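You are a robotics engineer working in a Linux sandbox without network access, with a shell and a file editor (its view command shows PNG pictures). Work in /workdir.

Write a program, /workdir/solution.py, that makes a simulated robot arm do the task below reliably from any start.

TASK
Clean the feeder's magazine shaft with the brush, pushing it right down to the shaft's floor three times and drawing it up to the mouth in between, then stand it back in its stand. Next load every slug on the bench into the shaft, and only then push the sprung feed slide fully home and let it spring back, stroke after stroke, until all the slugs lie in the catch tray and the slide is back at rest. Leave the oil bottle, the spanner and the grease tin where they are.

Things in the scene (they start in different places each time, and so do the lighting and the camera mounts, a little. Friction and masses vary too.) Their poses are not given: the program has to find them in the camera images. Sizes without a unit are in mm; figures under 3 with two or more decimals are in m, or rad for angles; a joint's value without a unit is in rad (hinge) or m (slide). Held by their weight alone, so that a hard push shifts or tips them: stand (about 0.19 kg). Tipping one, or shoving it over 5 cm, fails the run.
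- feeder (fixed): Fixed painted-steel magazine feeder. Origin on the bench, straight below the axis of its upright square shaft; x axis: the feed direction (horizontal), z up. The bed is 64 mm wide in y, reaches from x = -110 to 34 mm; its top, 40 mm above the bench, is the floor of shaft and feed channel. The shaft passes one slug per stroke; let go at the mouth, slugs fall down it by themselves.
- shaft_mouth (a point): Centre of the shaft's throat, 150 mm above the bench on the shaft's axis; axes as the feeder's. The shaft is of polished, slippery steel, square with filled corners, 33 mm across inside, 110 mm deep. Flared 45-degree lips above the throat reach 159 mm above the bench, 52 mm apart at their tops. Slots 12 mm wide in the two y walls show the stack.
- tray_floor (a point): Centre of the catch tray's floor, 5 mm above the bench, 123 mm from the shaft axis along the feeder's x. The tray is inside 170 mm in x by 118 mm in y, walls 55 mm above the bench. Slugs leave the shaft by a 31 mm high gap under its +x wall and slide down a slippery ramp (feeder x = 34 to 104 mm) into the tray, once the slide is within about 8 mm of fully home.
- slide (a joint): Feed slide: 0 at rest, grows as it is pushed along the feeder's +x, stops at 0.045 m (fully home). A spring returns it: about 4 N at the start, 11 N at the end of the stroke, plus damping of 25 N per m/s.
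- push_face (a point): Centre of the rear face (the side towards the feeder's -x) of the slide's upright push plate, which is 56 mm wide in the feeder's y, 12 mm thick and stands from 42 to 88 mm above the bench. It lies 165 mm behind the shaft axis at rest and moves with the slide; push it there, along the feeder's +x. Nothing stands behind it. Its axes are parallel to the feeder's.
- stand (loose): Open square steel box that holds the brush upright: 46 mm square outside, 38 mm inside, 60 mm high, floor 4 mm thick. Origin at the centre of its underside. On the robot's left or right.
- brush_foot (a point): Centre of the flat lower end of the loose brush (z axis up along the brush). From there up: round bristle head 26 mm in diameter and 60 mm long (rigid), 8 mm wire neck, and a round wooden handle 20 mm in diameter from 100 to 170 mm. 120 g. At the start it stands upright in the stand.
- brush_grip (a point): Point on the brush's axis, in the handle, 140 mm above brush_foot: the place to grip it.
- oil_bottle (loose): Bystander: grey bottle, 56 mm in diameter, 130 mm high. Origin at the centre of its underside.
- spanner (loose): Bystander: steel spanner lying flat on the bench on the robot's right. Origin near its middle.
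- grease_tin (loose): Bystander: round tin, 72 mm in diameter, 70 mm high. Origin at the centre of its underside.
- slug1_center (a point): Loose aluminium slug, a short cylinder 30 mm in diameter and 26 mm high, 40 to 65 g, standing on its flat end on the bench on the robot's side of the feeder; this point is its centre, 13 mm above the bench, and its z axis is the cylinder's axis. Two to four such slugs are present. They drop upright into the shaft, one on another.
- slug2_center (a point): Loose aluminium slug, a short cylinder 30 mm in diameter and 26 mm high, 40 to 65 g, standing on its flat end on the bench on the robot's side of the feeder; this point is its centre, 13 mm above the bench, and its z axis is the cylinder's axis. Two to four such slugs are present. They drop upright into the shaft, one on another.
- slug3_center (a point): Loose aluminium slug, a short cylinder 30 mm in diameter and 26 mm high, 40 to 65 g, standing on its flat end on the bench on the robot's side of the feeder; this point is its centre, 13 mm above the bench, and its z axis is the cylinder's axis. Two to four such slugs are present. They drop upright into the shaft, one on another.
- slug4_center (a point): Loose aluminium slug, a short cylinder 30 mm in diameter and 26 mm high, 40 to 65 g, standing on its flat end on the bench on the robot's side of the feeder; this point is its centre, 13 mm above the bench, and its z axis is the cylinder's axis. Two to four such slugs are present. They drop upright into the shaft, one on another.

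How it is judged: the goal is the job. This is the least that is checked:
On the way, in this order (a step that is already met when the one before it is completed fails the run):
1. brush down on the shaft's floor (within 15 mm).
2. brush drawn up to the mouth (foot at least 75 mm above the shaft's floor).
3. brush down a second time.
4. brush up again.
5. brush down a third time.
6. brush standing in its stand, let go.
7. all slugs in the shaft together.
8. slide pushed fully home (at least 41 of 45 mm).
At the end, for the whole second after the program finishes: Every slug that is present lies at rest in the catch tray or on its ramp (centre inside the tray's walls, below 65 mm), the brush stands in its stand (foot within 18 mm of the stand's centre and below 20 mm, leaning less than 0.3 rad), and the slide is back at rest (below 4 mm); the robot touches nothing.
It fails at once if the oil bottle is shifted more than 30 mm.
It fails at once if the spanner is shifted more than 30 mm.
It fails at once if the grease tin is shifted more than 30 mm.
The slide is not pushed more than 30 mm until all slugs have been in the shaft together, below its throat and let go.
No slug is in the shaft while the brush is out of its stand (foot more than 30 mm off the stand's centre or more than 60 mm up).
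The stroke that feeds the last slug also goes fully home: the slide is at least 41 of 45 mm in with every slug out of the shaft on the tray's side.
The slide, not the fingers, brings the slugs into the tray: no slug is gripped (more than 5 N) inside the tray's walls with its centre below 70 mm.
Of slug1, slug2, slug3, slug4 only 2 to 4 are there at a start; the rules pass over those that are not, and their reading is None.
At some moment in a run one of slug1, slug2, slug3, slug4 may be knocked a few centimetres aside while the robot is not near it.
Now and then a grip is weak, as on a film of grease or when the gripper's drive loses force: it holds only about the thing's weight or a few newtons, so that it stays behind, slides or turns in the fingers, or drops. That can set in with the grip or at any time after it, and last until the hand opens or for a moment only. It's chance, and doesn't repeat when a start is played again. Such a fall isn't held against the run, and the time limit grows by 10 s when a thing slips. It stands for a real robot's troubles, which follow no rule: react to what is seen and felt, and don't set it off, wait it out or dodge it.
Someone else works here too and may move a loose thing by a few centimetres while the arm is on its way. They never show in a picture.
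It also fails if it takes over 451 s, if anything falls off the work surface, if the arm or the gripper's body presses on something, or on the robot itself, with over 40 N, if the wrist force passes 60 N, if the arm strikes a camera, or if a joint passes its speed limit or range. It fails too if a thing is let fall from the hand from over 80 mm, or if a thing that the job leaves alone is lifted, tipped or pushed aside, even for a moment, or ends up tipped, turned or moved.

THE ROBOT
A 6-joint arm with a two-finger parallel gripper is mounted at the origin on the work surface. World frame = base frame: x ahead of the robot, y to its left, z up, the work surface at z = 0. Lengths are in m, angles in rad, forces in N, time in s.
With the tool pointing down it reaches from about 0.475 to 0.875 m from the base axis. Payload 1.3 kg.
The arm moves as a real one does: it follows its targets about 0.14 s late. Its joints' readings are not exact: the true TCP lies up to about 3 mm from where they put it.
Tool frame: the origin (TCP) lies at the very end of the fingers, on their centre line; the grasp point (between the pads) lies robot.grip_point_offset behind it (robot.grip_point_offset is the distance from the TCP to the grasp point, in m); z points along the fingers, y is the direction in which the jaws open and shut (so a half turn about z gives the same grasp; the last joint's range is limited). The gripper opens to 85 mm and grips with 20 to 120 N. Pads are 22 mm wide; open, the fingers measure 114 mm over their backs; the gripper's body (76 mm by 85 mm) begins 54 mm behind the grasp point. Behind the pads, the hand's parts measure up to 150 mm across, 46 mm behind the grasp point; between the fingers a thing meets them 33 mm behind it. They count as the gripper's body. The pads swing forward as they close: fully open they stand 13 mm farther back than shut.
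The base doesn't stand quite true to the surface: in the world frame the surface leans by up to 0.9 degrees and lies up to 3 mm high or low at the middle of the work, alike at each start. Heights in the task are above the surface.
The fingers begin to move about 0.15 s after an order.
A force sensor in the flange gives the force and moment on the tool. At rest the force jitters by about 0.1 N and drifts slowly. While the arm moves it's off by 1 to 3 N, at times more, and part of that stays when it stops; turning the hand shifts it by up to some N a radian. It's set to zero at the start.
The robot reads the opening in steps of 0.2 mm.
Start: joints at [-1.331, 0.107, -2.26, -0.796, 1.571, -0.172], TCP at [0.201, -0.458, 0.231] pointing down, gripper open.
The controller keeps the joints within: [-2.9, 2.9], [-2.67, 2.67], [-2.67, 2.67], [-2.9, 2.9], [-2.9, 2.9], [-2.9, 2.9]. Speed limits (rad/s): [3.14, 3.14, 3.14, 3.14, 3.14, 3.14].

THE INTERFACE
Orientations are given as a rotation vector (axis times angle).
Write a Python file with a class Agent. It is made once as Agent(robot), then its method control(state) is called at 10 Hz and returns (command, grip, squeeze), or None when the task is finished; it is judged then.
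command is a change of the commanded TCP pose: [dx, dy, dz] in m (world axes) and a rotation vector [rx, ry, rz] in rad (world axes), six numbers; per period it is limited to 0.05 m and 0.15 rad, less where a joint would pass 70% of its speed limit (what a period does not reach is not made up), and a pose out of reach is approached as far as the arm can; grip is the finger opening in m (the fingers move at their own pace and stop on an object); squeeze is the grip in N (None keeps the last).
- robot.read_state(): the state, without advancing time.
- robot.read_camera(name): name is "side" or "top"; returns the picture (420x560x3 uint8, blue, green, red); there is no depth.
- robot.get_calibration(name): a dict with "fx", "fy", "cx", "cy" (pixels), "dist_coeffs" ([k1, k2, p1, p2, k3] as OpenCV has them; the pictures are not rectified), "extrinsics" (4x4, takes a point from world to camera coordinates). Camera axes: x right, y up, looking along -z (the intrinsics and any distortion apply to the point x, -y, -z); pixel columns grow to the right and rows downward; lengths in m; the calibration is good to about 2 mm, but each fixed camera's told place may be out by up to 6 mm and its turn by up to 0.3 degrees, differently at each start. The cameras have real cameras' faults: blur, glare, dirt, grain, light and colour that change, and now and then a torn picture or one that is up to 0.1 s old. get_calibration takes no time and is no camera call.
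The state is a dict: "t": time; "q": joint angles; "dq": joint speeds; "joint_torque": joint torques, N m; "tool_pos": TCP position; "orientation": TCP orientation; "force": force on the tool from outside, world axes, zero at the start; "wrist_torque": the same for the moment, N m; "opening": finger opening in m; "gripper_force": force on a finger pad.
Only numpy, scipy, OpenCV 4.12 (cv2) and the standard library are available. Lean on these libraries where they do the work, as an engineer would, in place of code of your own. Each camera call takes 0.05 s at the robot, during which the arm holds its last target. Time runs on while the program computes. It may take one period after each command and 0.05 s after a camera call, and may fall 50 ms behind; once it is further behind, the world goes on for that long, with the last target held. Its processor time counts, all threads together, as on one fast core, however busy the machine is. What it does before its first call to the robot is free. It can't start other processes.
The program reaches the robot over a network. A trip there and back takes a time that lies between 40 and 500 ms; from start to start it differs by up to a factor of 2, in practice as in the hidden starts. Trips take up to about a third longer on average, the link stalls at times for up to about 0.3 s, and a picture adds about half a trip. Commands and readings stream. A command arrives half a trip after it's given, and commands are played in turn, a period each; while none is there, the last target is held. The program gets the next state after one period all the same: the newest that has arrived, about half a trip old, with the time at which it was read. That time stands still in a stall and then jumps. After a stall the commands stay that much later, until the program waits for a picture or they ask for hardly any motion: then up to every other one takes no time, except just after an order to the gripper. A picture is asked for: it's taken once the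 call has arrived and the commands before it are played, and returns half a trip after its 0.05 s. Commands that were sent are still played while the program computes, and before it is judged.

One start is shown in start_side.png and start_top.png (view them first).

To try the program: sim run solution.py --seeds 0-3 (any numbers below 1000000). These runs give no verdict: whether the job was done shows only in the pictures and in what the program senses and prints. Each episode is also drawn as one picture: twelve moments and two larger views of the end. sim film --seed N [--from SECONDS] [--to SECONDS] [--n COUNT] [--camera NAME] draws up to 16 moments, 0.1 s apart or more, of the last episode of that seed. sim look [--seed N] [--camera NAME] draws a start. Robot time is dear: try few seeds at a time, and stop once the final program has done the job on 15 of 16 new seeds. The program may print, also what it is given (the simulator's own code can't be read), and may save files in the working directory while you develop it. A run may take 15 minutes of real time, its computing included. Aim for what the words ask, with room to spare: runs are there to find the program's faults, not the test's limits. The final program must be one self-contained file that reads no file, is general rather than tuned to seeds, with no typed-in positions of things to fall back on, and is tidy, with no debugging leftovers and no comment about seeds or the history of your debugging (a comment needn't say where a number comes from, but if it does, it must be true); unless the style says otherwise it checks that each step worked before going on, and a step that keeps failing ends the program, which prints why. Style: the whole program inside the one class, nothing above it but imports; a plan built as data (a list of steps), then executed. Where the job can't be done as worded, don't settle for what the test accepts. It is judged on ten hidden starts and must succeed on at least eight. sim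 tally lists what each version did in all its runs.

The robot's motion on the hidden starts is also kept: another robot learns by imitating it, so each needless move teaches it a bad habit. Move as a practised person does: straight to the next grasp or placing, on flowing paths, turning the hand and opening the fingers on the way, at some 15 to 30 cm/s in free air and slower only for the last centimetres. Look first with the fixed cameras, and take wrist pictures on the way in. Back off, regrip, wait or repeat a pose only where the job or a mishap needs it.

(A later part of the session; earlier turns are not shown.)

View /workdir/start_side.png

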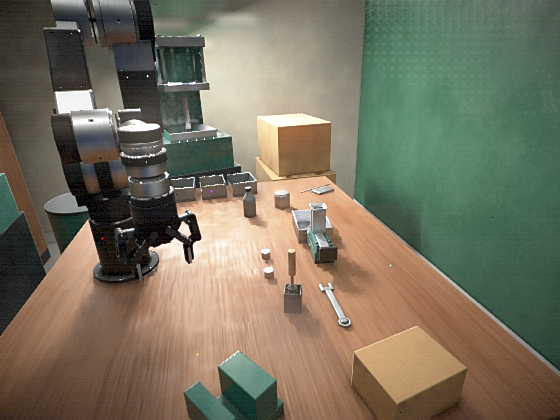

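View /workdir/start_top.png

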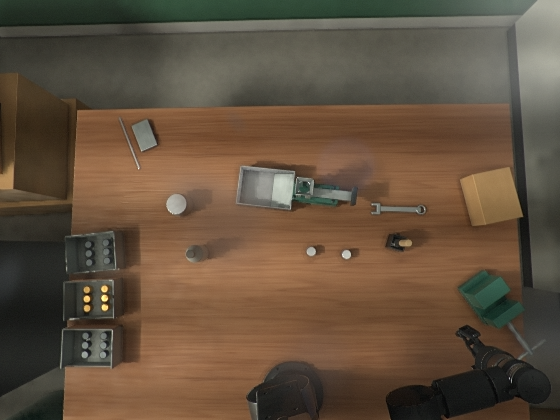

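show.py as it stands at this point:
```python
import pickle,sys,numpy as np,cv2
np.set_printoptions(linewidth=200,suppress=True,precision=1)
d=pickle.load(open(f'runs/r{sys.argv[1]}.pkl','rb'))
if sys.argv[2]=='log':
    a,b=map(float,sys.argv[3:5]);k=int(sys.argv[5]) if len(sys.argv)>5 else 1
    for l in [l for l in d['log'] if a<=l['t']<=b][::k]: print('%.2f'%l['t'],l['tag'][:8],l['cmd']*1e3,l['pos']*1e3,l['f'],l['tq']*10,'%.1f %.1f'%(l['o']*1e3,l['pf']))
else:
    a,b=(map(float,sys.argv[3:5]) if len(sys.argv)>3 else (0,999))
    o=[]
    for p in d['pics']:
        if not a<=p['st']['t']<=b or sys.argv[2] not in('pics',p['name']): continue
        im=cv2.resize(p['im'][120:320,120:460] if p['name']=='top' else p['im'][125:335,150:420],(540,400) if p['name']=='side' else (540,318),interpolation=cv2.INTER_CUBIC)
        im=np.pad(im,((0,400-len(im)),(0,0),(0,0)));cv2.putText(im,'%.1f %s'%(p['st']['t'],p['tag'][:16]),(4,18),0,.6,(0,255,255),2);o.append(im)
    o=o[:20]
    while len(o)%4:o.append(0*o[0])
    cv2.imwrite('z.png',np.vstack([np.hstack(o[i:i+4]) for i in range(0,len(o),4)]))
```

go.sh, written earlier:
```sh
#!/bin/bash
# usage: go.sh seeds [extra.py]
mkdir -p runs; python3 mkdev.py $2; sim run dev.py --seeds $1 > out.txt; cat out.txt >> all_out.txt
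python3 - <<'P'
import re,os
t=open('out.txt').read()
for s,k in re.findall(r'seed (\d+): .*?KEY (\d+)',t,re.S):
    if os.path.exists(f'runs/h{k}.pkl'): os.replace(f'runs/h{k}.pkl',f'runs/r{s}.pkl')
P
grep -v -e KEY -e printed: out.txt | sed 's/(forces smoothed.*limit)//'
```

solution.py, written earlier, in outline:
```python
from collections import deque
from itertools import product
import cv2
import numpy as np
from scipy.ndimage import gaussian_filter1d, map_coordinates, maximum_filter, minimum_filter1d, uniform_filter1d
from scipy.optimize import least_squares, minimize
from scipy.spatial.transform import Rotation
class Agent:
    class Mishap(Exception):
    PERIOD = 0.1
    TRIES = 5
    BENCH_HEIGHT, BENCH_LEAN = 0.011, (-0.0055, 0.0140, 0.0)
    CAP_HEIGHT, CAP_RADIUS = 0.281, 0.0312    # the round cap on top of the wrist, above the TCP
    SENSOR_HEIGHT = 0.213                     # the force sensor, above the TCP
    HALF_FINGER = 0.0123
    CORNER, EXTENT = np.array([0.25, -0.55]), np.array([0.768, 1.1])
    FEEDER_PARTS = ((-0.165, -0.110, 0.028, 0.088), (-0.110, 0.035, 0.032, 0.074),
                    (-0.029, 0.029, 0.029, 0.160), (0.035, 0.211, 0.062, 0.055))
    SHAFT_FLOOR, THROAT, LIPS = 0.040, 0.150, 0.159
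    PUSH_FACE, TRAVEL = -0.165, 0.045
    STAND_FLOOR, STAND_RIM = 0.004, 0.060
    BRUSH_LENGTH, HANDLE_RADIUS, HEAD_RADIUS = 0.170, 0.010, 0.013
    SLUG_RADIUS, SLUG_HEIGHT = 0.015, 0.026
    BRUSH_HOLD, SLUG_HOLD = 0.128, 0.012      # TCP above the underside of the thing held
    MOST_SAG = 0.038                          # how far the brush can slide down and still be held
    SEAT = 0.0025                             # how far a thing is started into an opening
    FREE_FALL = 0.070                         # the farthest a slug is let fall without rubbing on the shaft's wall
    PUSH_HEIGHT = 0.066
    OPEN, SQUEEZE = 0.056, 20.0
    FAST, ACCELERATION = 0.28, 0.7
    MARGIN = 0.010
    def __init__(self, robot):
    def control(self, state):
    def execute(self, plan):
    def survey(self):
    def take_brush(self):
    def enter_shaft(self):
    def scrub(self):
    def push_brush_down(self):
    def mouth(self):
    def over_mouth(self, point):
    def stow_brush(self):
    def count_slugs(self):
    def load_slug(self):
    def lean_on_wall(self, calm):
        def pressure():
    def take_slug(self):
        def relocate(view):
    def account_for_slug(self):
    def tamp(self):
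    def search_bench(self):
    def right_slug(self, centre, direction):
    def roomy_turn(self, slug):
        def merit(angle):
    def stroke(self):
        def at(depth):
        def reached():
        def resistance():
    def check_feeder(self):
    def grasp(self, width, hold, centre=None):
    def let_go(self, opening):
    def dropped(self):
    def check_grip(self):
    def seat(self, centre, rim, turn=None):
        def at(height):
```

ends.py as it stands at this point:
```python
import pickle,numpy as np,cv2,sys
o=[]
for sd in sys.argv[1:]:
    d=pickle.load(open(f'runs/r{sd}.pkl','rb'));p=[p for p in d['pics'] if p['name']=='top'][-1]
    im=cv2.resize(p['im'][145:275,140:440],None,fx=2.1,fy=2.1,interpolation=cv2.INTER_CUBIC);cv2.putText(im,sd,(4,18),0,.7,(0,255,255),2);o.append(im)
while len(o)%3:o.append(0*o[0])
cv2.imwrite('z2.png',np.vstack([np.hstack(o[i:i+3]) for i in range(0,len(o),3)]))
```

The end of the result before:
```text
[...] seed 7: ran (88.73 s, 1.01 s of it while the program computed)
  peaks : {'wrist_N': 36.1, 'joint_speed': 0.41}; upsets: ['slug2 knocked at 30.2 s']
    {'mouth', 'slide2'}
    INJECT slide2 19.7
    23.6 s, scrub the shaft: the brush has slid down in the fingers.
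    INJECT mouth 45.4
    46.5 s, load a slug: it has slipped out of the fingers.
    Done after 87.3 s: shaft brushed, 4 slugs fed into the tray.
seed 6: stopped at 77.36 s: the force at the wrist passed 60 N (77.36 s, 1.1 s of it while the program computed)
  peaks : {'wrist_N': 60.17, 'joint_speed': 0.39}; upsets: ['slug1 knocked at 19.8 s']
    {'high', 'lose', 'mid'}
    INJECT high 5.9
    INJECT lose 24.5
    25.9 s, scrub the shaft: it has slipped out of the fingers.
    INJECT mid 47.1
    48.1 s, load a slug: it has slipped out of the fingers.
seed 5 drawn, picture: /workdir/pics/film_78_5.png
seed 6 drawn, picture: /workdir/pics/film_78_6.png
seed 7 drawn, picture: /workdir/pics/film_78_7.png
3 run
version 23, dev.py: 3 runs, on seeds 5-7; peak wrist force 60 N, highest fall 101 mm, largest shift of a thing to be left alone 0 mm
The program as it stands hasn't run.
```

```bash
cd /workdir && python3 show.py 6 log 68 78 2; sim film --seed 6 --from 60 --to 77.3 --n 12 --camera side
```

View /workdir/pics/film_78_6.png

```text
68.03 load a s [554.7  64.6  90.2] [626.8   6.5 175.9] [ 2.8 -2.   1.2] [-0.6 -1.   0. ] 56.1 0.0
68.22 load a s [554.7  64.6  63.4] [591.3  36.2 167.8] [ 1.6 -2.9  1.3] [-0.  -0.4 -0.1] 56.1 0.0
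69.13 load a s [552.3  67.   60. ] [555.6  65.2  61.7] [ 1.8 -1.3  0.1] [ 0.3 -0.2 -0.1] 56.1 0.0
69.38 load a s [533.3  86.1  60. ] [555.1  64.6  60.5] [ 1.6 -1.6  0.2] [-0.3 -0.6 -0. ] 56.1 0.0
69.58 load a s [497.2 122.2  60. ] [555.   64.5  60.1] [ 1.6 -1.1 -0. ] [-0.2 -0.5  0. ] 56.1 0.0
69.78 load a s [463.8 155.6  60. ] [552.5  66.2  59.5] [ 2.8 -1.9  0.2] [-0.7 -1.   0. ] 56.1 0.0
69.98 load a s [449.9 169.5  50.6] [533.6  85.4  59.6] [ 2.8 -2.8  0.7] [-0.8 -1.   0. ] 56.1 0.0
70.17 load a s [449.7 169.7  23.2] [501.2 118.8  59.9] [ 2.1 -1.9 -0. ] [-0.3 -0.7 -0. ] 56.1 0.0
70.38 load a s [449.7 169.7  12. ] [466.6 153.8  60. ] [ 1.6 -1.2  0.3] [ 0.  -0.3  0. ] 56.1 0.0
70.58 load a s [449.7 169.7  12. ] [453.9 168.8  53.5] [ 0.2 -1.6  0.2] [ 0.2 -0.3 -0.1] 56.1 0.0
70.78 load a s [449.7 169.7  12. ] [449.5 169.4  26.2] [ 1.  -1.9 -0. ] [-0.2 -0.4  0.1] 56.1 0.0
70.98 load a s [449.7 169.7  12. ] [449.1 169.4  12.7] [ 1.7 -1.9 -0.2] [-0.2 -0.5  0.1] 56.1 0.0
71.18 load a s [449.7 169.7  12. ] [450.2 169.6  12.7] [ 1.7 -1.3  0.2] [-0.2 -0.6  0.1] 34.1 0.0
71.38 load a s [449.9 169.5  25.6] [450.4 169.7  12.9] [ 0.6 -1.7  4.1] [-0.8  1.9  0.1] 28.9 21.4
71.58 load a s [458.1 161.9  64.5] [450.4 169.7  12.8] [-0.  -1.8  7. ] [-1.1  3.6 -0. ] 28.9 21.6
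71.78 load a s [487.6 134.3 100.9] [450.4 169.7  12.9] [ 1.4 -1.5  3.8] [-0.3  0.5  0. ] 28.9 21.4
71.97 load a s [522.9 101.3 127.7] [449.  169.4  22. ] [ 1.7 -1.4 -2.8] [-0.2 -0.4 -0. ] 28.9 21.0
72.18 load a s [558.2  68.4 154.5] [456.5 163.2  58.8] [ 1.   1.1 -0. ] [ 0.4 -0.2 -0.1] 28.9 21.0
72.38 load a s [593.5  35.4 181.3] [483.8 138.9  97.2] [ 0.4 -0.1 -0.9] [-0.  -0.5 -0.1] 28.9 21.0
72.58 load a s [625.9   5.1 206. ] [516.  107.8 122.6] [ 3.1 -2.  -0.5] [-0.2 -0.6 -0.1] 28.9 21.0
72.78 load a s [643.4 -11.2 213.8] [552.2  73.5 149.8] [ 1.1 -0.6 -1.5] [-0.2 -0.6  0.1] 28.9 21.0
72.98 load a s [646.3 -13.9 187.8] [587.2  40.7 175.9] [ 2.  -0.1 -1.5] [-0.2 -0.8 -0.1] 28.9 21.0
73.18 load a s [646.3 -13.9 167.9] [620.2  10.1 201.8] [ 2.1 -1.3  0.4] [-0.6 -1.  -0. ] 28.9 21.0
73.37 load a s [646.3 -13.9 161.7] [638.8  -7.  212.2] [ 1.3 -0.6  0.3] [-0.4 -0.7  0. ] 28.9 21.0
73.58 load a s [646.3 -13.9 159.5] [645.  -12.8 189.6] [ 2.4 -2.2  0.1] [-0.2 -0.7 -0.2] 28.9 21.0
73.78 load a s [646.3 -13.9 159.5] [644.3 -12.9 166.9] [ 2.2 -1.2 -1. ] [-0.1 -0.5 -0.2] 28.9 21.0
73.98 load a s [646.3 -13.9 159.5] [646.5 -13.7 162.8] [ 1.3 -1.6 -0.3] [-0.2 -0.5  0.1] 28.9 21.0
74.17 load a s [646.3 -13.9 159.5] [646.1 -13.9 159.5] [ 1.  -0.8 -0.2] [ 0.  -0.3 -0.1] 28.9 21.0
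74.38 load a s [646.3 -13.9 159.5] [646.4 -14.  159.7] [ 1.5 -1.1 -0.5] [-0.  -0.4 -0. ] 28.9 21.0
74.58 push the [646.3 -14.7 173.4] [646.3 -14.  159.4] [ 1.6 -0.7 -0.1] [ 0.  -0.4 -0.1] 29.4 10.5
74.78 push the [645.5 -32.3 188.3] [646.4 -14.1 159.5] [ 1.3 -1.   0. ] [-0.1 -0.6 -0.1] 36.8 0.0
74.98 push the [643.7 -72.9 170.4] [646.4 -14.1 159.5] [ 1.7 -1.1  0.1] [-0.2 -0.6 -0.1] 56.1 0.0
75.18 push the [ 641.4 -122.9  145.6] [644.6 -14.8 169. ] [ 2.1 -0.6 -1.8] [ 0.1 -0.8 -0. ] 34.1 0.0
75.38 push the [ 639.2 -172.5  121.1] [647.6 -29.9 189.5] [ 1.  -0.1  1.8] [ 0.5 -0.7 -0.2] 5.2 0.0
75.58 push the [ 637.9 -201.5   96.8] [645.  -67.9 174.6] [ 1.6 -2.2  0.4] [ 0.3 -0.5 -0.2] 0.0 0.0
75.78 push the [ 637.8 -203.1   69.5] [ 640.6 -119.   146.7] [ 1.1 -1.7 -2.2] [-0.  -0.5 -0.2] 0.0 0.0
75.98 push the [ 637.8 -203.1   66. ] [ 638.1 -168.4  122.1] [ 2.6 -0.2 -0.5] [-0.4 -0.7 -0.2] 0.0 0.0
76.18 push the [ 638.1 -196.4   66. ] [ 636.8 -200.8   98.1] [ 1.3 -1.5  1.3] [-0.6 -0.5 -0.2] 0.0 0.0
76.39 push the [ 638.5 -188.3   66. ] [ 634.9 -204.2   68.5] [ 1.8 -0.1 -1. ] [-0.  -0.4 -0. ] 0.0 0.0
picture: /workdir/pics/part_2_6.png
```

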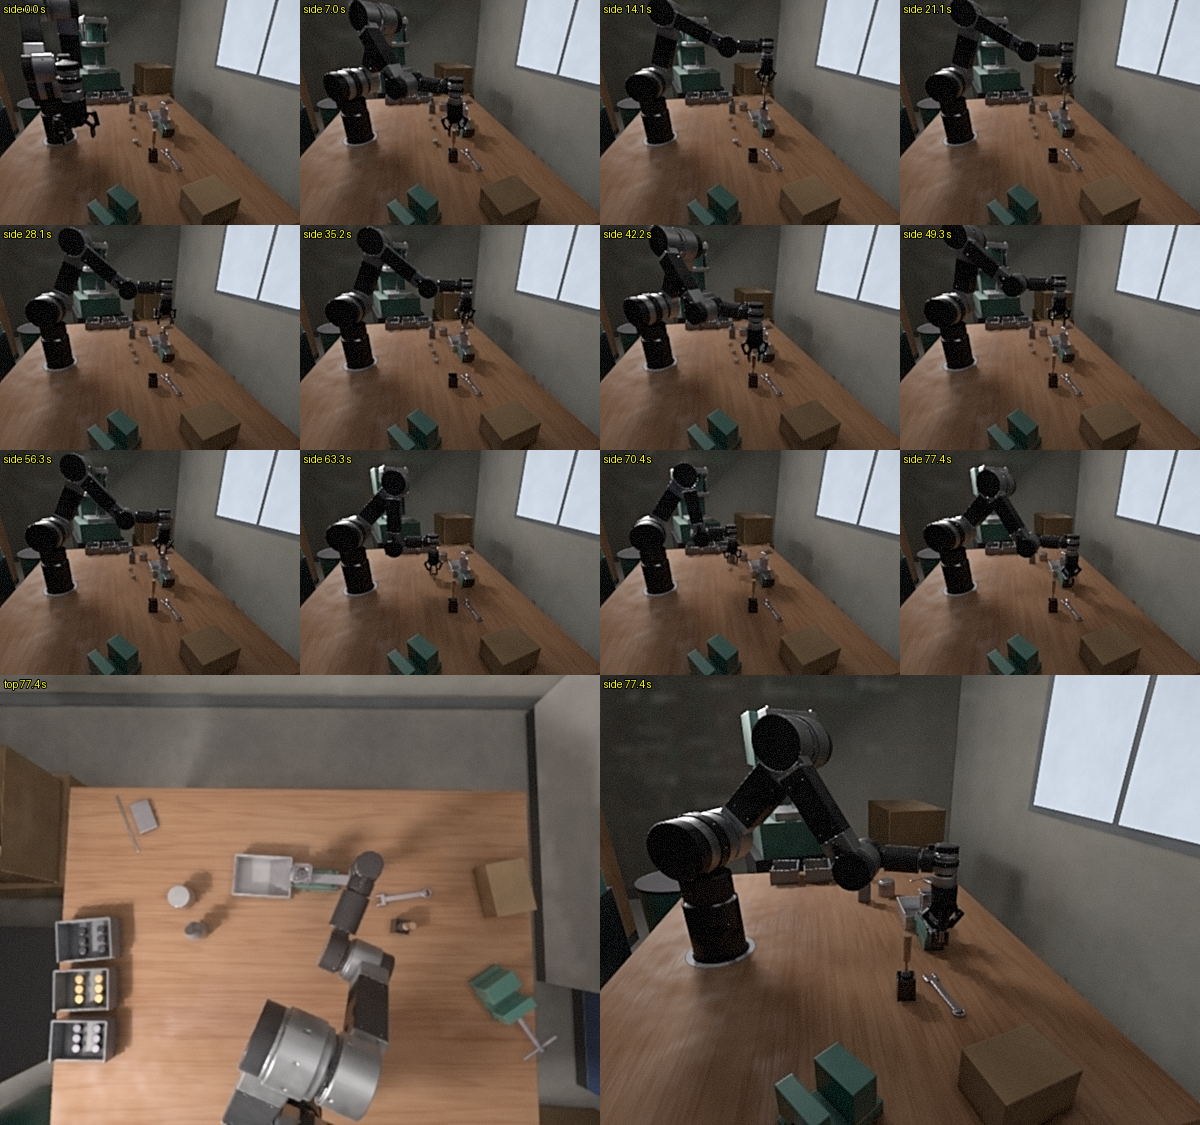

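```bash
cd /workdir && python3 show.py 6 log 54 62 1 | awk '{print}' | sed -n 1,60p; cat > stack.py <<'E'
import pickle,sys,numpy as np,cv2
from solution import Agent
o=[]
for sd in sys.argv[1:]:
    d=pickle.load(open(f'runs/r{sd}.pkl','rb'))
    class R:
        def get_calibration(s,n):return d['cal'][n]
    a=Agent(R())
    for p in d['pics']:
        if p['name']=='top' and p['tag'][:4] in('load','empt','end') and p['feeder'] is not None:
            a.errors=p['errors'];c=a.project('top',(*p['feeder'][:2],.12)).astype(int)
            im=cv2.resize(p['im'][c[1]-20:c[1]+20,c[0]-25:c[0]+25],None,fx=6,fy=6,interpolation=cv2.INTER_CUBIC);cv2.putText(im,'%s %.1f'%(sd,p['st']['t']),(4,18),0,.6,(0,255,255),2);o.append(im)
while len(o)%5:o.append(0*o[0])
cv2.imwrite('z.png',np.vstack([np.hstack(o[i:i+5]) for i in range(0,len(o),5)]))
E
python3 stack.py 6 7
```

View /workdir/z.png

```text
54.05 load a s [522.7 -62.6  12. ] [521.6 -63.   15.1] [ 1.1 -0.8 -0.2] [-0.1 -0.4 -0.2] 56.1 0.0
54.15 load a s [522.7 -62.6  12. ] [521.7 -62.8  11.7] [ 1.6 -1.   0.1] [ 0.2 -0.4 -0.1] 56.1 0.0
54.24 load a s [522.7 -62.6  12. ] [522.4 -63.1  11.8] [ 1.8 -0.8  0.5] [-0.2 -0.5 -0.1] 49.0 0.0
54.34 load a s [522.7 -62.6  12. ] [522.8 -63.2  12.1] [ 1.4 -1.   0.1] [-0.2 -0.5 -0. ] 34.1 0.0
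54.45 load a s [522.7 -62.6  15.3] [523.  -63.2  12.3] [ 1.4 -1.   2.2] [-0.1 -0.5  0.1] 28.9 21.4
54.54 load a s [522.7 -62.6  25.3] [522.9 -63.2  12.3] [ 1.4 -1.6  0.8] [-0.8 -0.1  0. ] 28.9 21.3
54.65 load a s [522.7 -62.6  41.9] [523.  -63.   12.3] [ 1.6 -1.6  0.8] [-0.8 -0.5 -0.1] 28.9 21.3
54.75 load a s [522.7 -62.6  65.2] [523.  -63.   12.3] [ 1.4 -1.8  1.1] [-0.9 -0.4  0. ] 28.9 21.3
54.85 load a s [522.7 -62.6  92.5] [523.  -62.9  12.3] [ 1.7 -1.8  0.8] [-0.9 -0.4 -0. ] 28.9 21.3
54.94 load a s [522.7 -62.6 119.8] [522.9 -62.8  12.3] [ 1.7 -1.6  0.4] [-0.5 -0.9  0. ] 28.9 21.3
55.05 load a s [523.7 -62.2 147. ] [522.  -62.6  14.4] [ 1.6 -1.6 -1.8] [-0.3 -0.6 -0. ] 28.9 21.2
55.15 load a s [531.  -59.4 168.6] [521.8 -62.5  23.8] [ 0.8 -2.3 -1.8] [-0.3 -0.8 -0.1] 28.9 21.2
55.25 load a s [544.4 -54.2 181.7] [521.9 -62.6  39.8] [ 2.1 -1.4 -2.9] [-0.4 -0.8 -0. ] 28.9 21.2
55.33 load a s [565.4 -46.  187.4] [522.2 -62.6  58. ] [ 0.3 -1.2 -0.4] [-0.3 -0.7 -0. ] 28.9 21.2
55.45 load a s [590.7 -36.2 186.2] [522.8 -62.7  88.8] [ 1.7 -1.2 -1.4] [-0.3 -0.8 -0.1] 28.9 21.2
55.55 load a s [614.1 -27.1 184.2] [522.4 -62.5 116. ] [ 0.4 -0.1 -1.3] [-0.4 -0.6 -0. ] 28.9 21.2
55.65 load a s [631.4 -20.3 182.8] [524.  -61.7 142.5] [ 1.6 -1.1 -0.9] [-0.4 -0.2 -0.1] 28.9 21.2
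55.74 load a s [642.5 -16.  181.4] [530.3 -59.5 163.7] [1.7 0.4 1.1] [-0.5  0.1  0.1] 28.9 21.2
55.85 load a s [646.3 -14.5 174.8] [543.9 -54.4 180. ] [ 2.5 -0.2  1.3] [-0.5 -0.   0.2] 28.9 21.2
55.95 load a s [646.3 -14.5 167.7] [563.4 -47.  187.7] [ 0.6 -0.   1.4] [-0.2 -0.   0.1] 28.9 21.2
56.05 load a s [646.3 -14.5 164.6] [586.6 -37.8 187.8] [1.  0.4 1.4] [-0.3 -0.7  0.1] 28.9 21.2
56.15 load a s [646.3 -14.5 161.6] [608.2 -28.6 184.5] [ 1.4 -1.4  1. ] [ 0.1 -0.8  0.1] 28.9 21.2
56.25 load a s [646.3 -14.5 159.5] [625.6 -21.3 181.8] [ 2.5 -1.1 -0. ] [ 0.  -1.   0.1] 28.9 21.2
56.35 load a s [646.3 -14.5 159.5] [637.3 -16.6 180. ] [ 2.5 -1.3  0.7] [ 0.2 -0.9  0. ] 28.9 21.2
56.43 load a s [646.3 -14.5 159.5] [642.  -14.8 176. ] [ 2.8 -0.1  0.3] [ 0.1 -0.9 -0.1] 28.9 21.2
56.54 load a s [646.3 -14.5 159.5] [643.6 -14.5 168.2] [ 1.4 -1.4 -0. ] [-0.1 -0.5 -0. ] 28.9 21.2
56.63 load a s [646.3 -14.5 159.5] [644.5 -14.7 164.4] [ 1.5 -1.5 -0.4] [-0.2 -0.5  0.1] 28.9 21.2
56.75 load a s [646.3 -14.5 159.5] [645.9 -14.9 162.3] [ 1.9 -1.4 -0.1] [-0.3 -0.6 -0. ] 28.9 21.2
56.85 load a s [646.3 -14.5 159.5] [646.3 -14.9 160.5] [ 1.9 -1.2 -0.4] [-0.2 -0.5  0. ] 28.9 21.2
56.95 load a s [646.3 -14.3 159.5] [646.5 -14.9 159.9] [ 1.6 -1.3 -0.1] [-0.1 -0.5 -0. ] 28.9 21.2
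57.05 load a s [646.3 -14.2 159.5] [646.7 -14.9 160.1] [ 1.7 -1.5 -0.3] [-0.2 -0.5 -0. ] 28.9 21.2
57.13 load a s [646.3 -14.  159.5] [646.5 -14.7 159.8] [ 1.6 -1.8 -0.3] [-0.4 -0.6 -0. ] 28.9 21.2
57.25 load a s [646.3 -13.8 159.5] [646.3 -14.6 159.6] [ 1.6 -1.3 -0.6] [-0.2 -0.5 -0. ] 28.9 21.2
57.35 load a s [646.4 -13.5 159.5] [646.3 -14.6 159.5] [ 1.5 -1.3 -0.6] [-0.2 -0.6 -0.1] 28.9 21.2
57.45 load a s [646.4 -13.1 159.5] [646.3 -14.6 159.4] [ 1.6 -1.2 -0.8] [-0.2 -0.5 -0. ] 28.9 21.2
57.55 load a s [646.4 -12.8 159.5] [646.3 -14.4 159.3] [ 1.9 -1.4 -0.5] [-0.2 -0.6 -0. ] 28.9 21.2
57.65 load a s [646.4 -12.4 159.5] [646.3 -14.2 159.3] [ 1.7 -1.3 -0.8] [-0.2 -0.6  0. ] 28.9 21.2
57.75 load a s [646.4 -12.1 159.5] [646.3 -14.1 159.3] [ 1.7 -1.5 -0.4] [-0.2 -0.6  0. ] 28.9 21.2
57.85 load a s [646.4 -11.7 159.5] [646.3 -13.9 159.3] [ 1.7 -1.6 -0.6] [-0.2 -0.5 -0. ] 28.9 21.2
57.95 load a s [646.5 -11.4 159.5] [646.3 -13.6 159.3] [ 1.7 -1.4 -0.7] [-0.3 -0.6  0.1] 28.9 21.2
58.05 load a s [646.5 -11.  159.5] [646.3 -13.2 159.3] [ 1.6 -1.6 -0.5] [-0.3 -0.6  0. ] 28.9 21.2
58.14 load a s [646.5 -10.8 159.5] [646.3 -12.9 159.3] [ 1.9 -1.5 -0.3] [-0.2 -0.5 -0.1] 28.9 21.2
58.25 load a s [646.5 -10.7 159.5] [646.3 -12.5 159.3] [ 1.6 -1.5 -0.4] [-0.5 -0.7  0. ] 28.9 21.2
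58.34 load a s [646.5 -10.5 159.5] [646.3 -12.4 159.3] [ 1.9 -1.8 -0.7] [-1.6 -1.1 -0. ] 28.9 21.2
58.45 load a s [646.5 -10.5 159.5] [646.3 -12.3 159.3] [ 1.8 -2.5 -0.3] [-3.  -1.   0.1] 28.9 21.2
58.55 load a s [646.5 -10.5 159.5] [646.4 -12.1 159.4] [ 1.8 -3.4  0.1] [-4.7 -1.   0.1] 28.9 21.2
58.65 load a s [646.5 -10.5 159.5] [646.4 -12.  159.4] [ 2.  -3.8  0.1] [-6.4 -1.   0.1] 28.9 21.2
58.74 load a s [646.5 -10.5 162.9] [646.4 -11.9 159.4] [ 1.7 -5.1 -0. ] [-7.7 -0.8  0.2] 28.9 21.2
58.84 load a s [644.4  -9.  172.2] [646.4 -11.8 159.5] [ 1.3 -5.5  0.3] [-9.  -0.7  0.2] 28.9 21.2
58.95 load a s [636.7  -3.4 177.5] [646.4 -11.7 159.5] [ 1.2 -6.5  0.2] [-11.   -0.6   0.4] 28.9 21.3
59.05 load a s [622.9   6.5 176.2] [646.5  -9.2 159.2] [ 2.3 -1.4  0.6] [ 0.8 -0.8 -0. ] 35.9 0.0
59.15 load a s [603.7  20.4 173.4] [646.6  -8.6 159.2] [ 2.3 -1.8  0.2] [-0.5 -0.7  0.1] 50.7 0.0
59.25 load a s [581.6  36.3 170.3] [646.4  -8.3 159.1] [ 2.3 -1.5 -0.5] [-0.2 -0.9 -0.1] 56.1 0.0
59.35 load a s [559.5  52.3 167.2] [644.8  -8.8 160. ] [ 1.5 -1.8 -1.7] [-0.4 -0.7 -0. ] 56.1 0.0
59.45 load a s [537.5  68.2 163.5] [644.1  -8.2 169.1] [ 1.9 -1.8  0.4] [-0.7 -1.3 -0. ] 56.1 0.0
59.55 load a s [520.1  80.7 154. ] [639.1  -3.9 178. ] [ 2.2 -2.8  0.5] [-0.7 -1.5 -0. ] 56.1 0.0
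59.65 load a s [509.6  88.2 137.9] [625.3   5.5 177.3] [ 3.6 -2.5 -1.8] [-0.6 -1.1  0. ] 56.1 0.0
59.75 load a s [505.3  91.4 113.8] [607.4  18.4 174.9] [ 3.2 -1.9 -0.7] [-0.5 -1.  -0.1] 56.1 0.0
59.85 load a s [505.2  91.4  90.2] [586.5  33.7 172.2] [ 1.7 -1.3 -1.9] [-0.3 -0.7 -0.1] 56.1 0.0
59.95 load a s [505.2  91.4  73.4] [564.8  49.6 169.5] [ 2.  -2.  -0.5] [-0.3 -0.8 -0.2] 56.1 0.0
```

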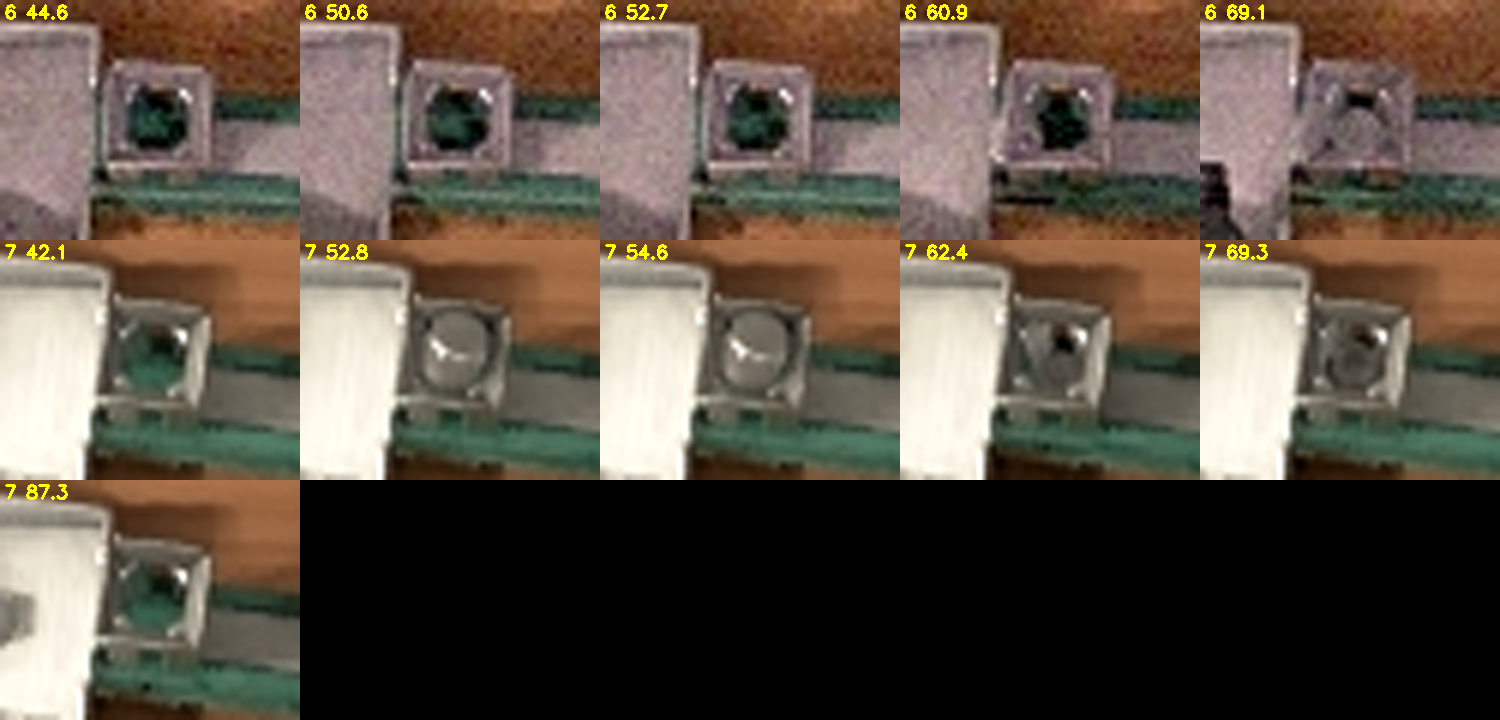

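```bash
cd /workdir && cat > x_fall0.py <<'E'
class Agent(Logged):
    ANG=0
    def execute(s,plan):
        return super().execute([plan[0],('pre',s.pre),('all',s.all)])
    def all(s):
        yield from s.pause(1)
        return [('get',s.load_slug),('end',s.see),('push',s.push)]*s.total
    def pre(s):
        yield from s.travel((*s.mouth(),.30),turn=s.upright());yield from s.look_at_rest()
        yield from s.travel((.5,-.15,.25));s.update_slugs((yield from s.look_at_rest()))
    def seat(s,c,r,t):
        return (yield from super().seat(c,r,s.upright(s.ANG)))
    def load_slug(s):
        l=s.loaded;yield from s.take_slug();s.loaded=0
        yield from super().load_slug();s.loaded=l+1
    def see(s):
        s.grip=0
        yield from s.travel(s.on_feeder(-.19,0,.066),turn=s.upright());yield from s.look_at_rest()
    def push(s):
        at=lambda d:s.on_feeder(s.PUSH_FACE-s.HALF_FINGER+d,0,.066)
        c=s.calm_load();r=lambda:(c-s.load)[:3]@s.forward()
        yield from s.move([(at(-.002),.05,0)])
        j=yield from s.move([(at(.016),.008,0)],lambda:r()>13)
        print('jam' if j else 'free',round(r(),1))
        if j: raise SystemError
        yield from s.move([(at(.051),.05,0)]);yield from s.pause(2);yield from s.move([(at(-.02),.08,0)])
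E
cat > frun.sh <<'E'
cat x_fall0.py - > x_fall.py; ./go.sh $1 x_fall.py | grep -v drawn; sim tally | tail -2 | head -1
E
bash frun.sh 6 <<'E'
    def lean_on_wall(s,calm):
        y=np.cross((0,0,1),s.forward());p=lambda:-s.side_force(calm)@y[:2]
        if abs(p())<1: yield from s.move([(s.target+.0042*y,.0035,0)],lambda:p()>1)
    ANG=np.pi/2
E
cp runs/r6.pkl runs/r6a.pkl
bash frun.sh 6 <<'E'
    def lean_on_wall(s,calm):
        for w in np.arange(.0288,.0312,.0002):
            s.grip=w;yield from s.pause(1);print((round(w*1e3,1),round(s.opening*1e3,1),round(s.pad_force,1),round(s.load[2]-calm[2],1)),end='')
        for i in range(8):
            yield from s.pause(1);print((round(s.opening*1e3,1),round(s.pad_force,1),round(s.load[2]-calm[2],1)),end='')
        print()
E
cp runs/r6.pkl runs/r6b.pkl; python3 stack.py 6a 6b
```

View /workdir/z.png

```text
seed 6: ran (60.05 s, 0.76 s of it while the program computed)
  peaks : {'wrist_N': 14.9, 'joint_speed': 0.45}; upsets: ['slug1 knocked at 23.4 s']
    free 6.8
    free 6.6
    free 7.3
    Done after 58.4 s: shaft brushed, 3 slugs fed into the tray.
1 run
version 24, dev.py: 1 runs, on seeds 6; peak wrist force 15 N, highest fall 59 mm, largest shift of a thing to be left alone 0 mm
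seed 6: ran (58.88 s, 0.72 s of it while the program computed)
  peaks : {'wrist_N': 14.98, 'joint_speed': 0.38}; upsets: ['slug1 knocked at 19.8 s']
    (np.float64(28.8), 28.9, 21.1, np.float64(0.2))(np.float64(29.0), 28.9, 21.1, np.float64(0.3))(np.float64(29.2), 28.9, 21.1, np.float64(0.5))(np.float64(29.4), 28.9, 21.1, np.float64(0.4))(np.float64(29.6), 28.9, 21.1, np.float64(0.2))(np.float64(29.8), 28.9, 21.1, np.float64(0.5))(np.float64(30.0), 28.9, 21.1, np.float64(0.1))(np.float64(30.2), 29.2, 12.9, np.float64(0.4))(np.float64(30.4), 29.4, 9.2, np.float64(0.1))(np.float64(30.6), 29.6, 5.5, np.float64(0.4))(np.float64(30.8), 29.8, 2.3, np.float64(0.2))(np.float64(31.0), 29.9, 0.0, np.float64(1.1))(30.3, 0.0, np.float64(0.9))(30.4, 0.0, np.float64(0.9))(30.6, 0.0, np.float64(1.0))(30.8, 0.0, np.float64(1.0))(31.0, 0.0, np.float64(1.0))(31.0, 0.0, np.float64(0.7))(31.0, 0.0, np.float64(0.8))(31.0, 0.0, np.float64(0.7))
    free 6.5
    (np.float64(28.8), 28.9, 21.2, np.float64(1.1))(np.float64(29.0), 28.9, 21.2, np.float64(1.3))(np.float64(29.2), 28.9, 21.2, np.float64(0.8))(np.float64(29.4), 28.9, 21.2, np.float64(0.7))(np.float64(29.6), 28.9, 21.2, np.float64(1.2))(np.float64(29.8), 28.9, 21.2, np.float64(1.0))(np.float64(30.0), 28.9, 21.2, np.float64(1.3))(np.float64(30.2), 29.2, 13.2, np.float64(1.3))(np.float64(30.4), 29.4, 9.3, np.float64(1.1))(np.float64(30.6), 29.6, 5.8, np.float64(1.2))(np.float64(30.8), 29.8, 2.5, np.float64(1.4))(np.float64(31.0), 29.9, 0.1, np.float64(1.4))(30.1, 0.0, np.float64(1.6))(30.4, 0.0, np.float64(1.5))(30.6, 0.0, np.float64(1.7))(30.8, 0.0, np.float64(1.3))(31.0, 0.0, np.float64(1.6))(31.0, 0.0, np.float64(1.5))(31.0, 0.0, np.float64(1.6))(31.0, 0.0, np.float64(1.5))
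    free 7.5
    (np.float64(28.8), 29.1, 17.5, np.float64(0.5))(np.float64(29.0), 29.1, 17.5, np.float64(0.8))(np.float64(29.2), 29.1, 17.5, np.float64(0.5))(np.float64(29.4), 29.1, 17.5, np.float64(0.7))(np.float64(29.6), 29.1, 17.5, np.float64(0.7))(np.float64(29.8), 29.1, 17.5, np.float64(0.6))(np.float64(30.0), 28.9, 20.6, np.float64(0.9))(np.float64(30.2), 28.9, 20.6, np.float64(0.8))(np.float64(30.4), 29.2, 13.3, np.float64(0.7))(np.float64(30.6), 29.4, 9.4, np.float64(0.7))(np.float64(30.8), 29.6, 5.7, np.float64(0.7))(np.float64(31.0), 29.8, 2.4, np.float64(0.9))(29.9, 0.0, np.float64(1.1))(30.3, 0.0, np.float64(1.0))(30.4, 0.0, np.float64(1.3))(30.6, 0.0, np.float64(1.1))(30.8, 0.0, np.float64(0.7))(31.0, 0.0, np.float64(0.9))(31.0, 0.0, np.float64(0.7))(31.0, 0.0, np.float64(1.0))
    free 7.6
    Done after 57.2 s: shaft brushed, 3 slugs fed into the tray.
1 run
version 25, dev.py: 1 runs, on seeds 6; peak wrist force 15 N, highest fall 81 mm, largest shift of a thing to be left alone 0 mm
```

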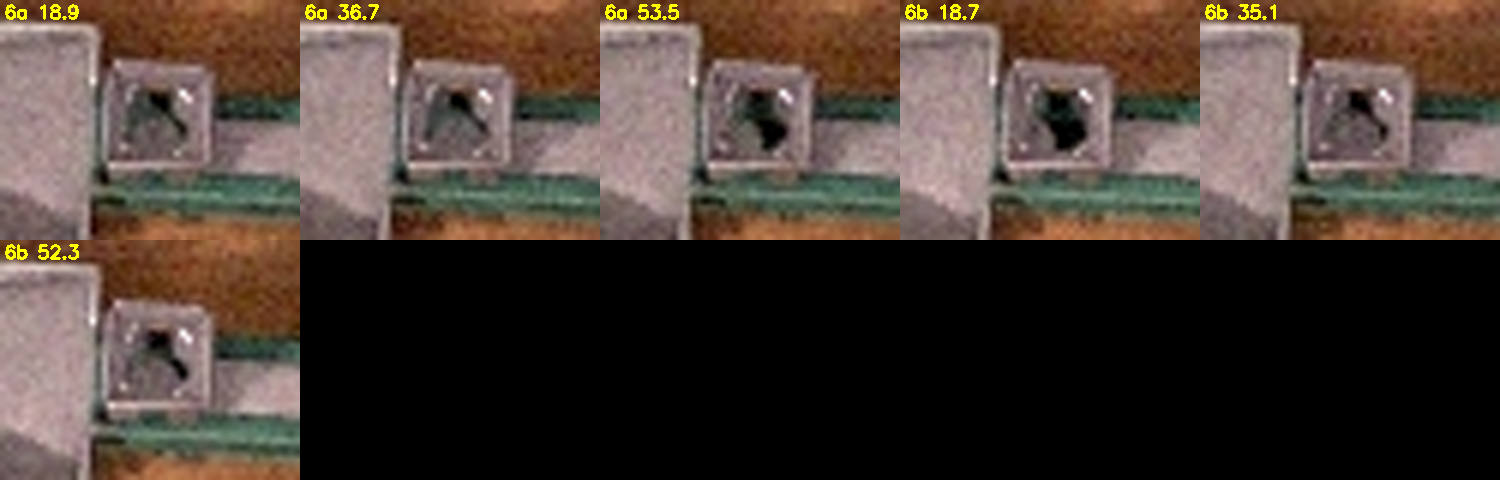

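```bash
cd /workdir && python3 - <<'E'
s=open('x_fall0.py').read()
i=s.index("        c=s.calm_load();r=")
s=s[:i]+"        yield from s.move([(at(.051),.05,0)]);yield from s.pause(2);yield from s.move([(at(-.02),.1,0)])\n"
open('x_fall0.py','w').write(s)
E
cat > stack.py <<'E'
import pickle,sys,numpy as np,cv2
from solution import Agent
o=[]
for sd in sys.argv[1:]:
    d=pickle.load(open(f'runs/r{sd}.pkl','rb'))
    class R:
        def get_calibration(s,n):return d['cal'][n]
    a=Agent(R());P=[p for p in d['pics'] if p['name']=='top']
    if any(p['tag']=='end' for p in P): P=[p for p in P if p['tag']=='end']
    else:
        P=[p for p in P if p['tag'][:4]=='load'];P=[p for p in P if p['st']['t']>P[0]['st']['t']+3][:1]
    last=-9
    for p in P:
        if p['st']['t']<last+2:continue
        last=p['st']['t']
        a.errors=p['errors'];a.feeder=p['feeder']
        x,y=np.meshgrid(np.arange(-.03,.03,.0003),np.arange(.03,-.03,-.0003))
        px=a.project('top',a.place(a.feeder,np.dstack([x,y,0*x+.066]))).astype('f4')
        im=cv2.remap(p['im'],px,None,cv2.INTER_CUBIC);im=np.uint8(np.clip((im-np.percentile(im,1))*255./(np.percentile(im,97)-np.percentile(im,1)),0,255))
        for k in(-15,0):cv2.line(im,(int(100+k/.3),95),(int(100+k/.3),105),(0,0,255))
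        cv2.putText(im,'%s %.0f'%(sd,p['st']['t']),(4,18),0,.5,(0,255,255),2);o.append(im)
while len(o)%8:o.append(0*o[0])
cv2.imwrite('z.png',np.vstack([np.hstack(o[i:i+8]) for i in range(0,len(o),8)]))
E
bash frun.sh 7,102 <<'E'
    def lean_on_wall(s,calm):
        y=-s.forward();p=lambda:-s.side_force(calm)@y[:2]
        if p()<1: yield from s.move([(s.target+.0045*y,.0035,0)],lambda:p()>1)
E
for s in 7 102; do cp runs/r$s.pkl runs/r${s}x.pkl; done
bash frun.sh 7,102 <<'E'
    def lean_on_wall(s,calm):
        y=np.cross((0,0,1),s.forward());p=lambda:-s.side_force(calm)@y[:2]
        if abs(p())<1: yield from s.move([(s.target+.0042*y,.0035,0)],lambda:p()>1)
    ANG=np.pi/2
E
for s in 7 102; do cp runs/r$s.pkl runs/r${s}y.pkl; done; python3 stack.py 7x 102x 7y 102y 6a 6b
```

View /workdir/z.png

```text
seed 7: ran (67.21 s, 1.0 s of it while the program computed)
  peaks : {'wrist_N': 14.5, 'joint_speed': 0.37}; upsets: ['slug2 knocked at 30.2 s']
    50.4 s, get: it has slipped out of the fingers.
    Done after 65.6 s: shaft brushed, 1 slugs fed into the tray.
seed 102: ran (69.06 s, 0.84 s of it while the program computed)
  peaks : {'wrist_N': 18.96, 'joint_speed': 0.42}; upsets: ['slug1 was moved 26 mm at 8.8 s', 'slug3 knocked at 10.5 s']
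    12.6 s, get: it has slipped out of the fingers.
    Done after 67.3 s: shaft brushed, 4 slugs fed into the tray.
2 run
version 26, dev.py: 2 runs, on seeds 7,102; peak wrist force 19 N, highest fall 85 mm, largest shift of a thing to be left alone 0 mm
seed 7: ran (68.79 s, 0.86 s of it while the program computed)
  peaks : {'wrist_N': 24.13, 'joint_speed': 0.43}; upsets: ['slug2 knocked at 36.9 s']
    Done after 67.2 s: shaft brushed, 4 slugs fed into the tray.
seed 102: ran (71.67 s, 0.82 s of it while the program computed)
  peaks : {'wrist_N': 18.41, 'joint_speed': 0.45}; upsets: ['slug1 was moved 26 mm at 8.9 s', 'slug3 knocked at 10.5 s']
    Done after 69.9 s: shaft brushed, 4 slugs fed into the tray.
2 run
version 27, dev.py: 2 runs, on seeds 7,102; peak wrist force 24 N, highest fall 64 mm, largest shift of a thing to be left alone 0 mm
```

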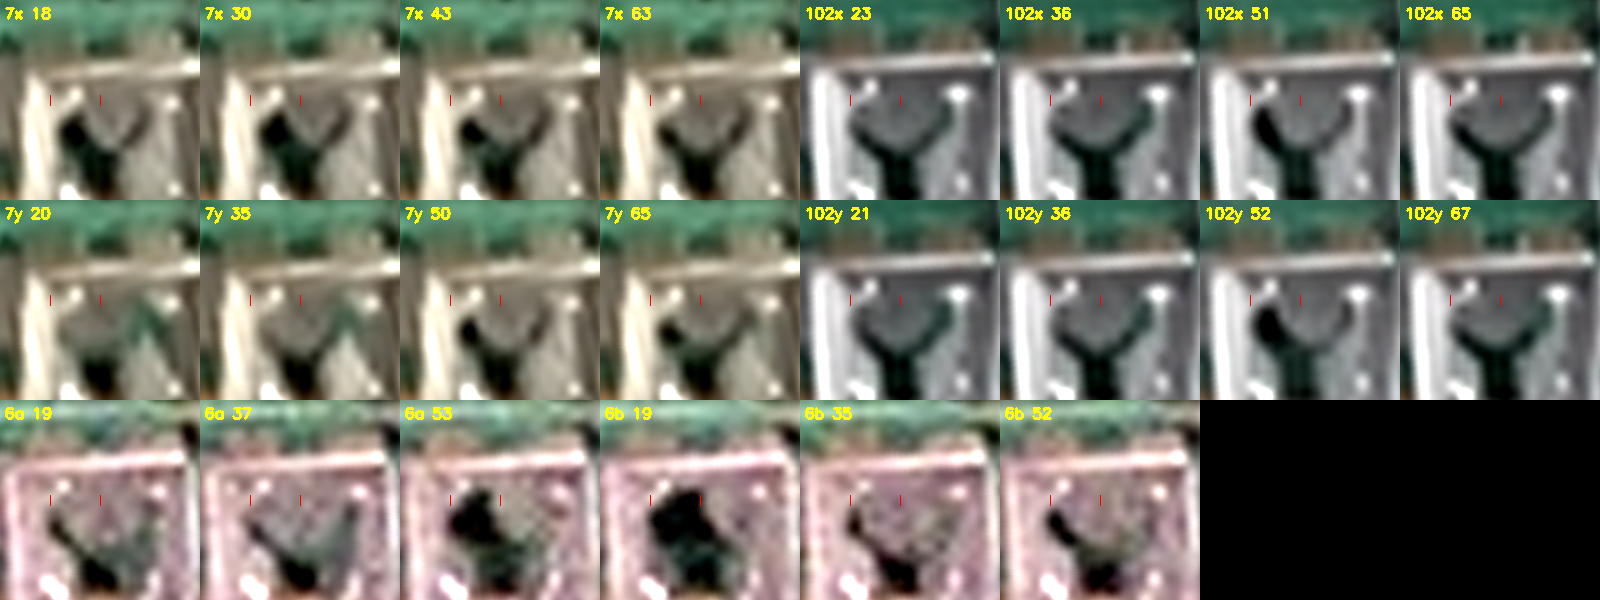

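```bash
cd /workdir && cat > rel.py <<'E'
import pickle,sys,numpy as np
from scipy.spatial.transform import Rotation as R
np.set_printoptions(precision=1,suppress=True)
for sd in sys.argv[1:]:
    d=pickle.load(open(f'runs/r{sd}.pkl','rb'));L=d['log'];fe=d['pics'][-1]['feeder']
    c,s=np.cos(fe[2]),np.sin(fe[2]);M=np.array([[c,s],[-s,c]])
    for i in range(12,len(L)-6):
        if L[i]['pf']>12 and L[i+1]['pf']<=12 and .15<L[i]['pos'][2]<.165 and abs(L[i]['o']-.029)<.001:
            m=np.array(L[i]['tq'])-np.median([l['tq'] for l in L[i+2:i+5]],axis=0)
            print(sd,round(L[i]['t'],1),'side force',M@np.array([-m[1],m[0]])/.225,'pos',M@(L[i]['pos'][:2]-fe[:2])*1e3,'tilt',np.degrees(M@R.from_rotvec(L[i]['turn']).apply([0,0,1])[:2]),[round(l['o']*1e3) for l in L[i:i+4]])
E
python3 rel.py 7y 102y 6a 6b 7x 102x; python3 show.py 7x log 47.5 53 2
```

```text
7y 17.0 side force [ 0.3 -4.8] pos [-0.3  5.3] tilt [ 0.  -0.1] [29, 29, 43, 56]
7y 31.4 side force [-0.8 -3.7] pos [-0.1  5. ] tilt [-0.  -0.1] [29, 31, 46, 56]
7y 46.4 side force [-1.  -4.1] pos [-0.   5.1] tilt [-0.1 -0.1] [29, 39, 55, 56]
7y 61.2 side force [ 0.2 -4.7] pos [-0.3  4.6] tilt [-0.  -0.1] [29, 31, 46, 56]
102y 17.2 side force [-2.3 -4.9] pos [-0.9  3.5] tilt [-0.1 -0.1] [29, 42, 56, 56]
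102y 33.0 side force [ 1.5 -6.5] pos [-2.5  4.8] tilt [ 0.  -0.2] [29, 37, 56, 56]
102y 48.4 side force [-0.1 -5.9] pos [-1.8  5.1] tilt [-0.  -0.1] [29, 40, 55, 56]
102y 64.0 side force [ 0.5 -6.5] pos [-2.4  4.4] tilt [ 0.  -0.2] [29, 41, 55, 56]
6a 15.5 side force [ 2.1 -5.1] pos [0.6 1.3] tilt [ 0.1 -0. ] [29, 35, 51, 56]
6a 29.5 side force [ 0.1 -0.1] pos [ 27.3 113.9] tilt [0.  0.1] [29, 30, 30, 30]
6a 50.0 side force [ 2.  -3.1] pos [ 0.7 -0.5] tilt [ 0. -0.] [29, 35, 49, 56]
6b 14.8 side force [ 0. -0.] pos [-0.2 -0. ] tilt [0. 0.] [29, 29, 30, 30]
6b 31.1 side force [0.1 0. ] pos [0.5 0.1] tilt [0. 0.] [29, 29, 30, 30]
6b 48.4 side force [-0.  0.] pos [0.1 0.2] tilt [0. 0.] [29, 29, 30, 30]
7x 15.4 side force [5.2 2.3] pos [-2.4  0.3] tilt [0.2 0.1] [29, 39, 53, 56]
7x 28.2 side force [0.4 0.3] pos [-4.5  0.1] tilt [0. 0.] [29, 31, 46, 56]
7x 41.0 side force [5.2 0.8] pos [-2.3  0.4] tilt [0.2 0.1] [29, 31, 45, 56]
7x 60.9 side force [4.8 1. ] pos [-1.9  0.4] tilt [0.2 0.1] [29, 31, 46, 56]
102x 20.8 side force [5.7 0.1] pos [-2.1  0. ] tilt [0.2 0. ] [29, 42, 55, 56]
102x 34.3 side force [5.6 0.2] pos [-3.   0.2] tilt [0.2 0. ] [29, 39, 55, 56]
102x 48.3 side force [0.4 0. ] pos [-4.1  0.3] tilt [0.  0.1] [29, 40, 55, 56]
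102x 62.6 side force [5.9 0.2] pos [-2.6  0.3] tilt [0.2 0.1] [29, 40, 55, 56]
47.87 get [501.6  56.2  59.4] [502.9  52.8  59.6] [-0.3 -1.5  0.3] [ 0.   0.  -0.1] 56.1 0.0
48.11 get [492.6  78.   54.4] [502.8  53.3  59.8] [ 0.4 -1.3  0.2] [-0.2 -0.1 -0.1] 56.1 0.0
48.31 get [475.  120.3  44.8] [502.7  53.5  59.8] [ 0.1 -1.7  0.2] [-0.3 -0.2 -0.1] 56.1 0.0
48.52 get [460.  156.6  36.6] [499.3  62.1  57.9] [ 1.4 -2.4  0.2] [-0.6 -0.3 -0.1] 56.1 0.0
48.72 get [455.3 167.9  22.3] [487.3  91.4  51. ] [ 1.3 -1.9 -0.1] [-0.7 -0.3 -0.1] 56.1 0.0
48.92 get [455.3 167.9  12. ] [469.3 134.1  41. ] [-0.8 -2.5 -1. ] [ 0.2  0.  -0.1] 56.1 0.0
49.11 get [455.3 167.9  12. ] [458.1 161.4  33.4] [ 0.3 -1.7  0.3] [ 0.1 -0.2 -0.2] 56.1 0.0
49.31 get [455.3 167.9  12. ] [454.5 167.3  17.6] [ 0.7 -1.2 -0.3] [-0.1 -0.2 -0. ] 56.1 0.0
49.51 get [455.3 167.9  12. ] [454.6 167.3  11. ] [ 0.1 -1.7  0.1] [-0.3 -0.3 -0.1] 53.7 0.0
49.70 get [455.3 167.9  15.4] [455.4 167.6  11.7] [ 0.6 -1.6 -0.4] [ 0.1 -0.3 -0. ] 28.9 21.1
49.92 get [457.5 166.5  42.3] [455.2 167.9  11.5] [ 0.8 -1.5 -0.1] [-0.1 -0.3 -0.1] 29.6 6.3
50.12 get [478.1 153.4  86.5] [455.2 168.   11.6] [ 0.5 -2.   0. ] [-0.4 -0.5 -0.1] 29.9 1.7
50.32 get [515.9 129.2 118.2] [454.9 167.9  20.3] [ 0.6 -1.4 -1.1] [-0.1 -0.3 -0.1] 29.8 1.8
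50.58 get [514.6 133.2 130.6] [465.6 161.4  65.7] [-0.1  1.4  1.3] [ 0.3  0.5 -0.1] 0.2 0.0
50.77 get [510.6 145.1 167.5] [498.4 141.7 104.6] [-0.2 -1.9  0.1] [ 0.   0.  -0.1] 0.0 0.0
50.98 get [505.  161.6 218.6] [513.6 131.  119.6] [ 0.7 -2.  -1.1] [-0.4 -0.3 -0.1] 3.6 0.0
51.17 get [499.4 178.2 269.7] [510.5 136.2 136.4] [ 0.3 -3.2 -0.6] [-0.3 -0.3 -0.1] 33.2 0.0
51.38 get [493.9 194.7 320.7] [506.5 149.8 178.7] [ 0.3 -1.8 -0.9] [-0.2 -0.2 -0.1] 55.9 0.0
51.57 get [489.9 206.6 357.7] [501.7 165.6 228.1] [-0.7 -2.5 -1. ] [-0.2 -0.2 -0.1] 56.1 0.0
51.77 get [488.5 210.6 370. ] [495.8 182.6 281.1] [ 0.9 -1.6 -0.1] [-0.1 -0.  -0.2] 56.1 0.0
51.98 get [488.5 210.6 370. ] [490.8 198.3 330. ] [ 0.3 -1.7  2.6] [-0.1 -0.  -0.1] 56.1 0.0
52.68 get [488.5 210.6 366.6] [487.9 210.5 369. ] [ 0.2 -1.7 -0.5] [ 0.  -0.1 -0.1] 56.1 0.0
52.98 get [489.3 210.6 341.8] [488.2 210.6 369.3] [ 0.2 -1.5 -0.7] [-0.1 -0.1 -0.2] 56.1 0.0
```

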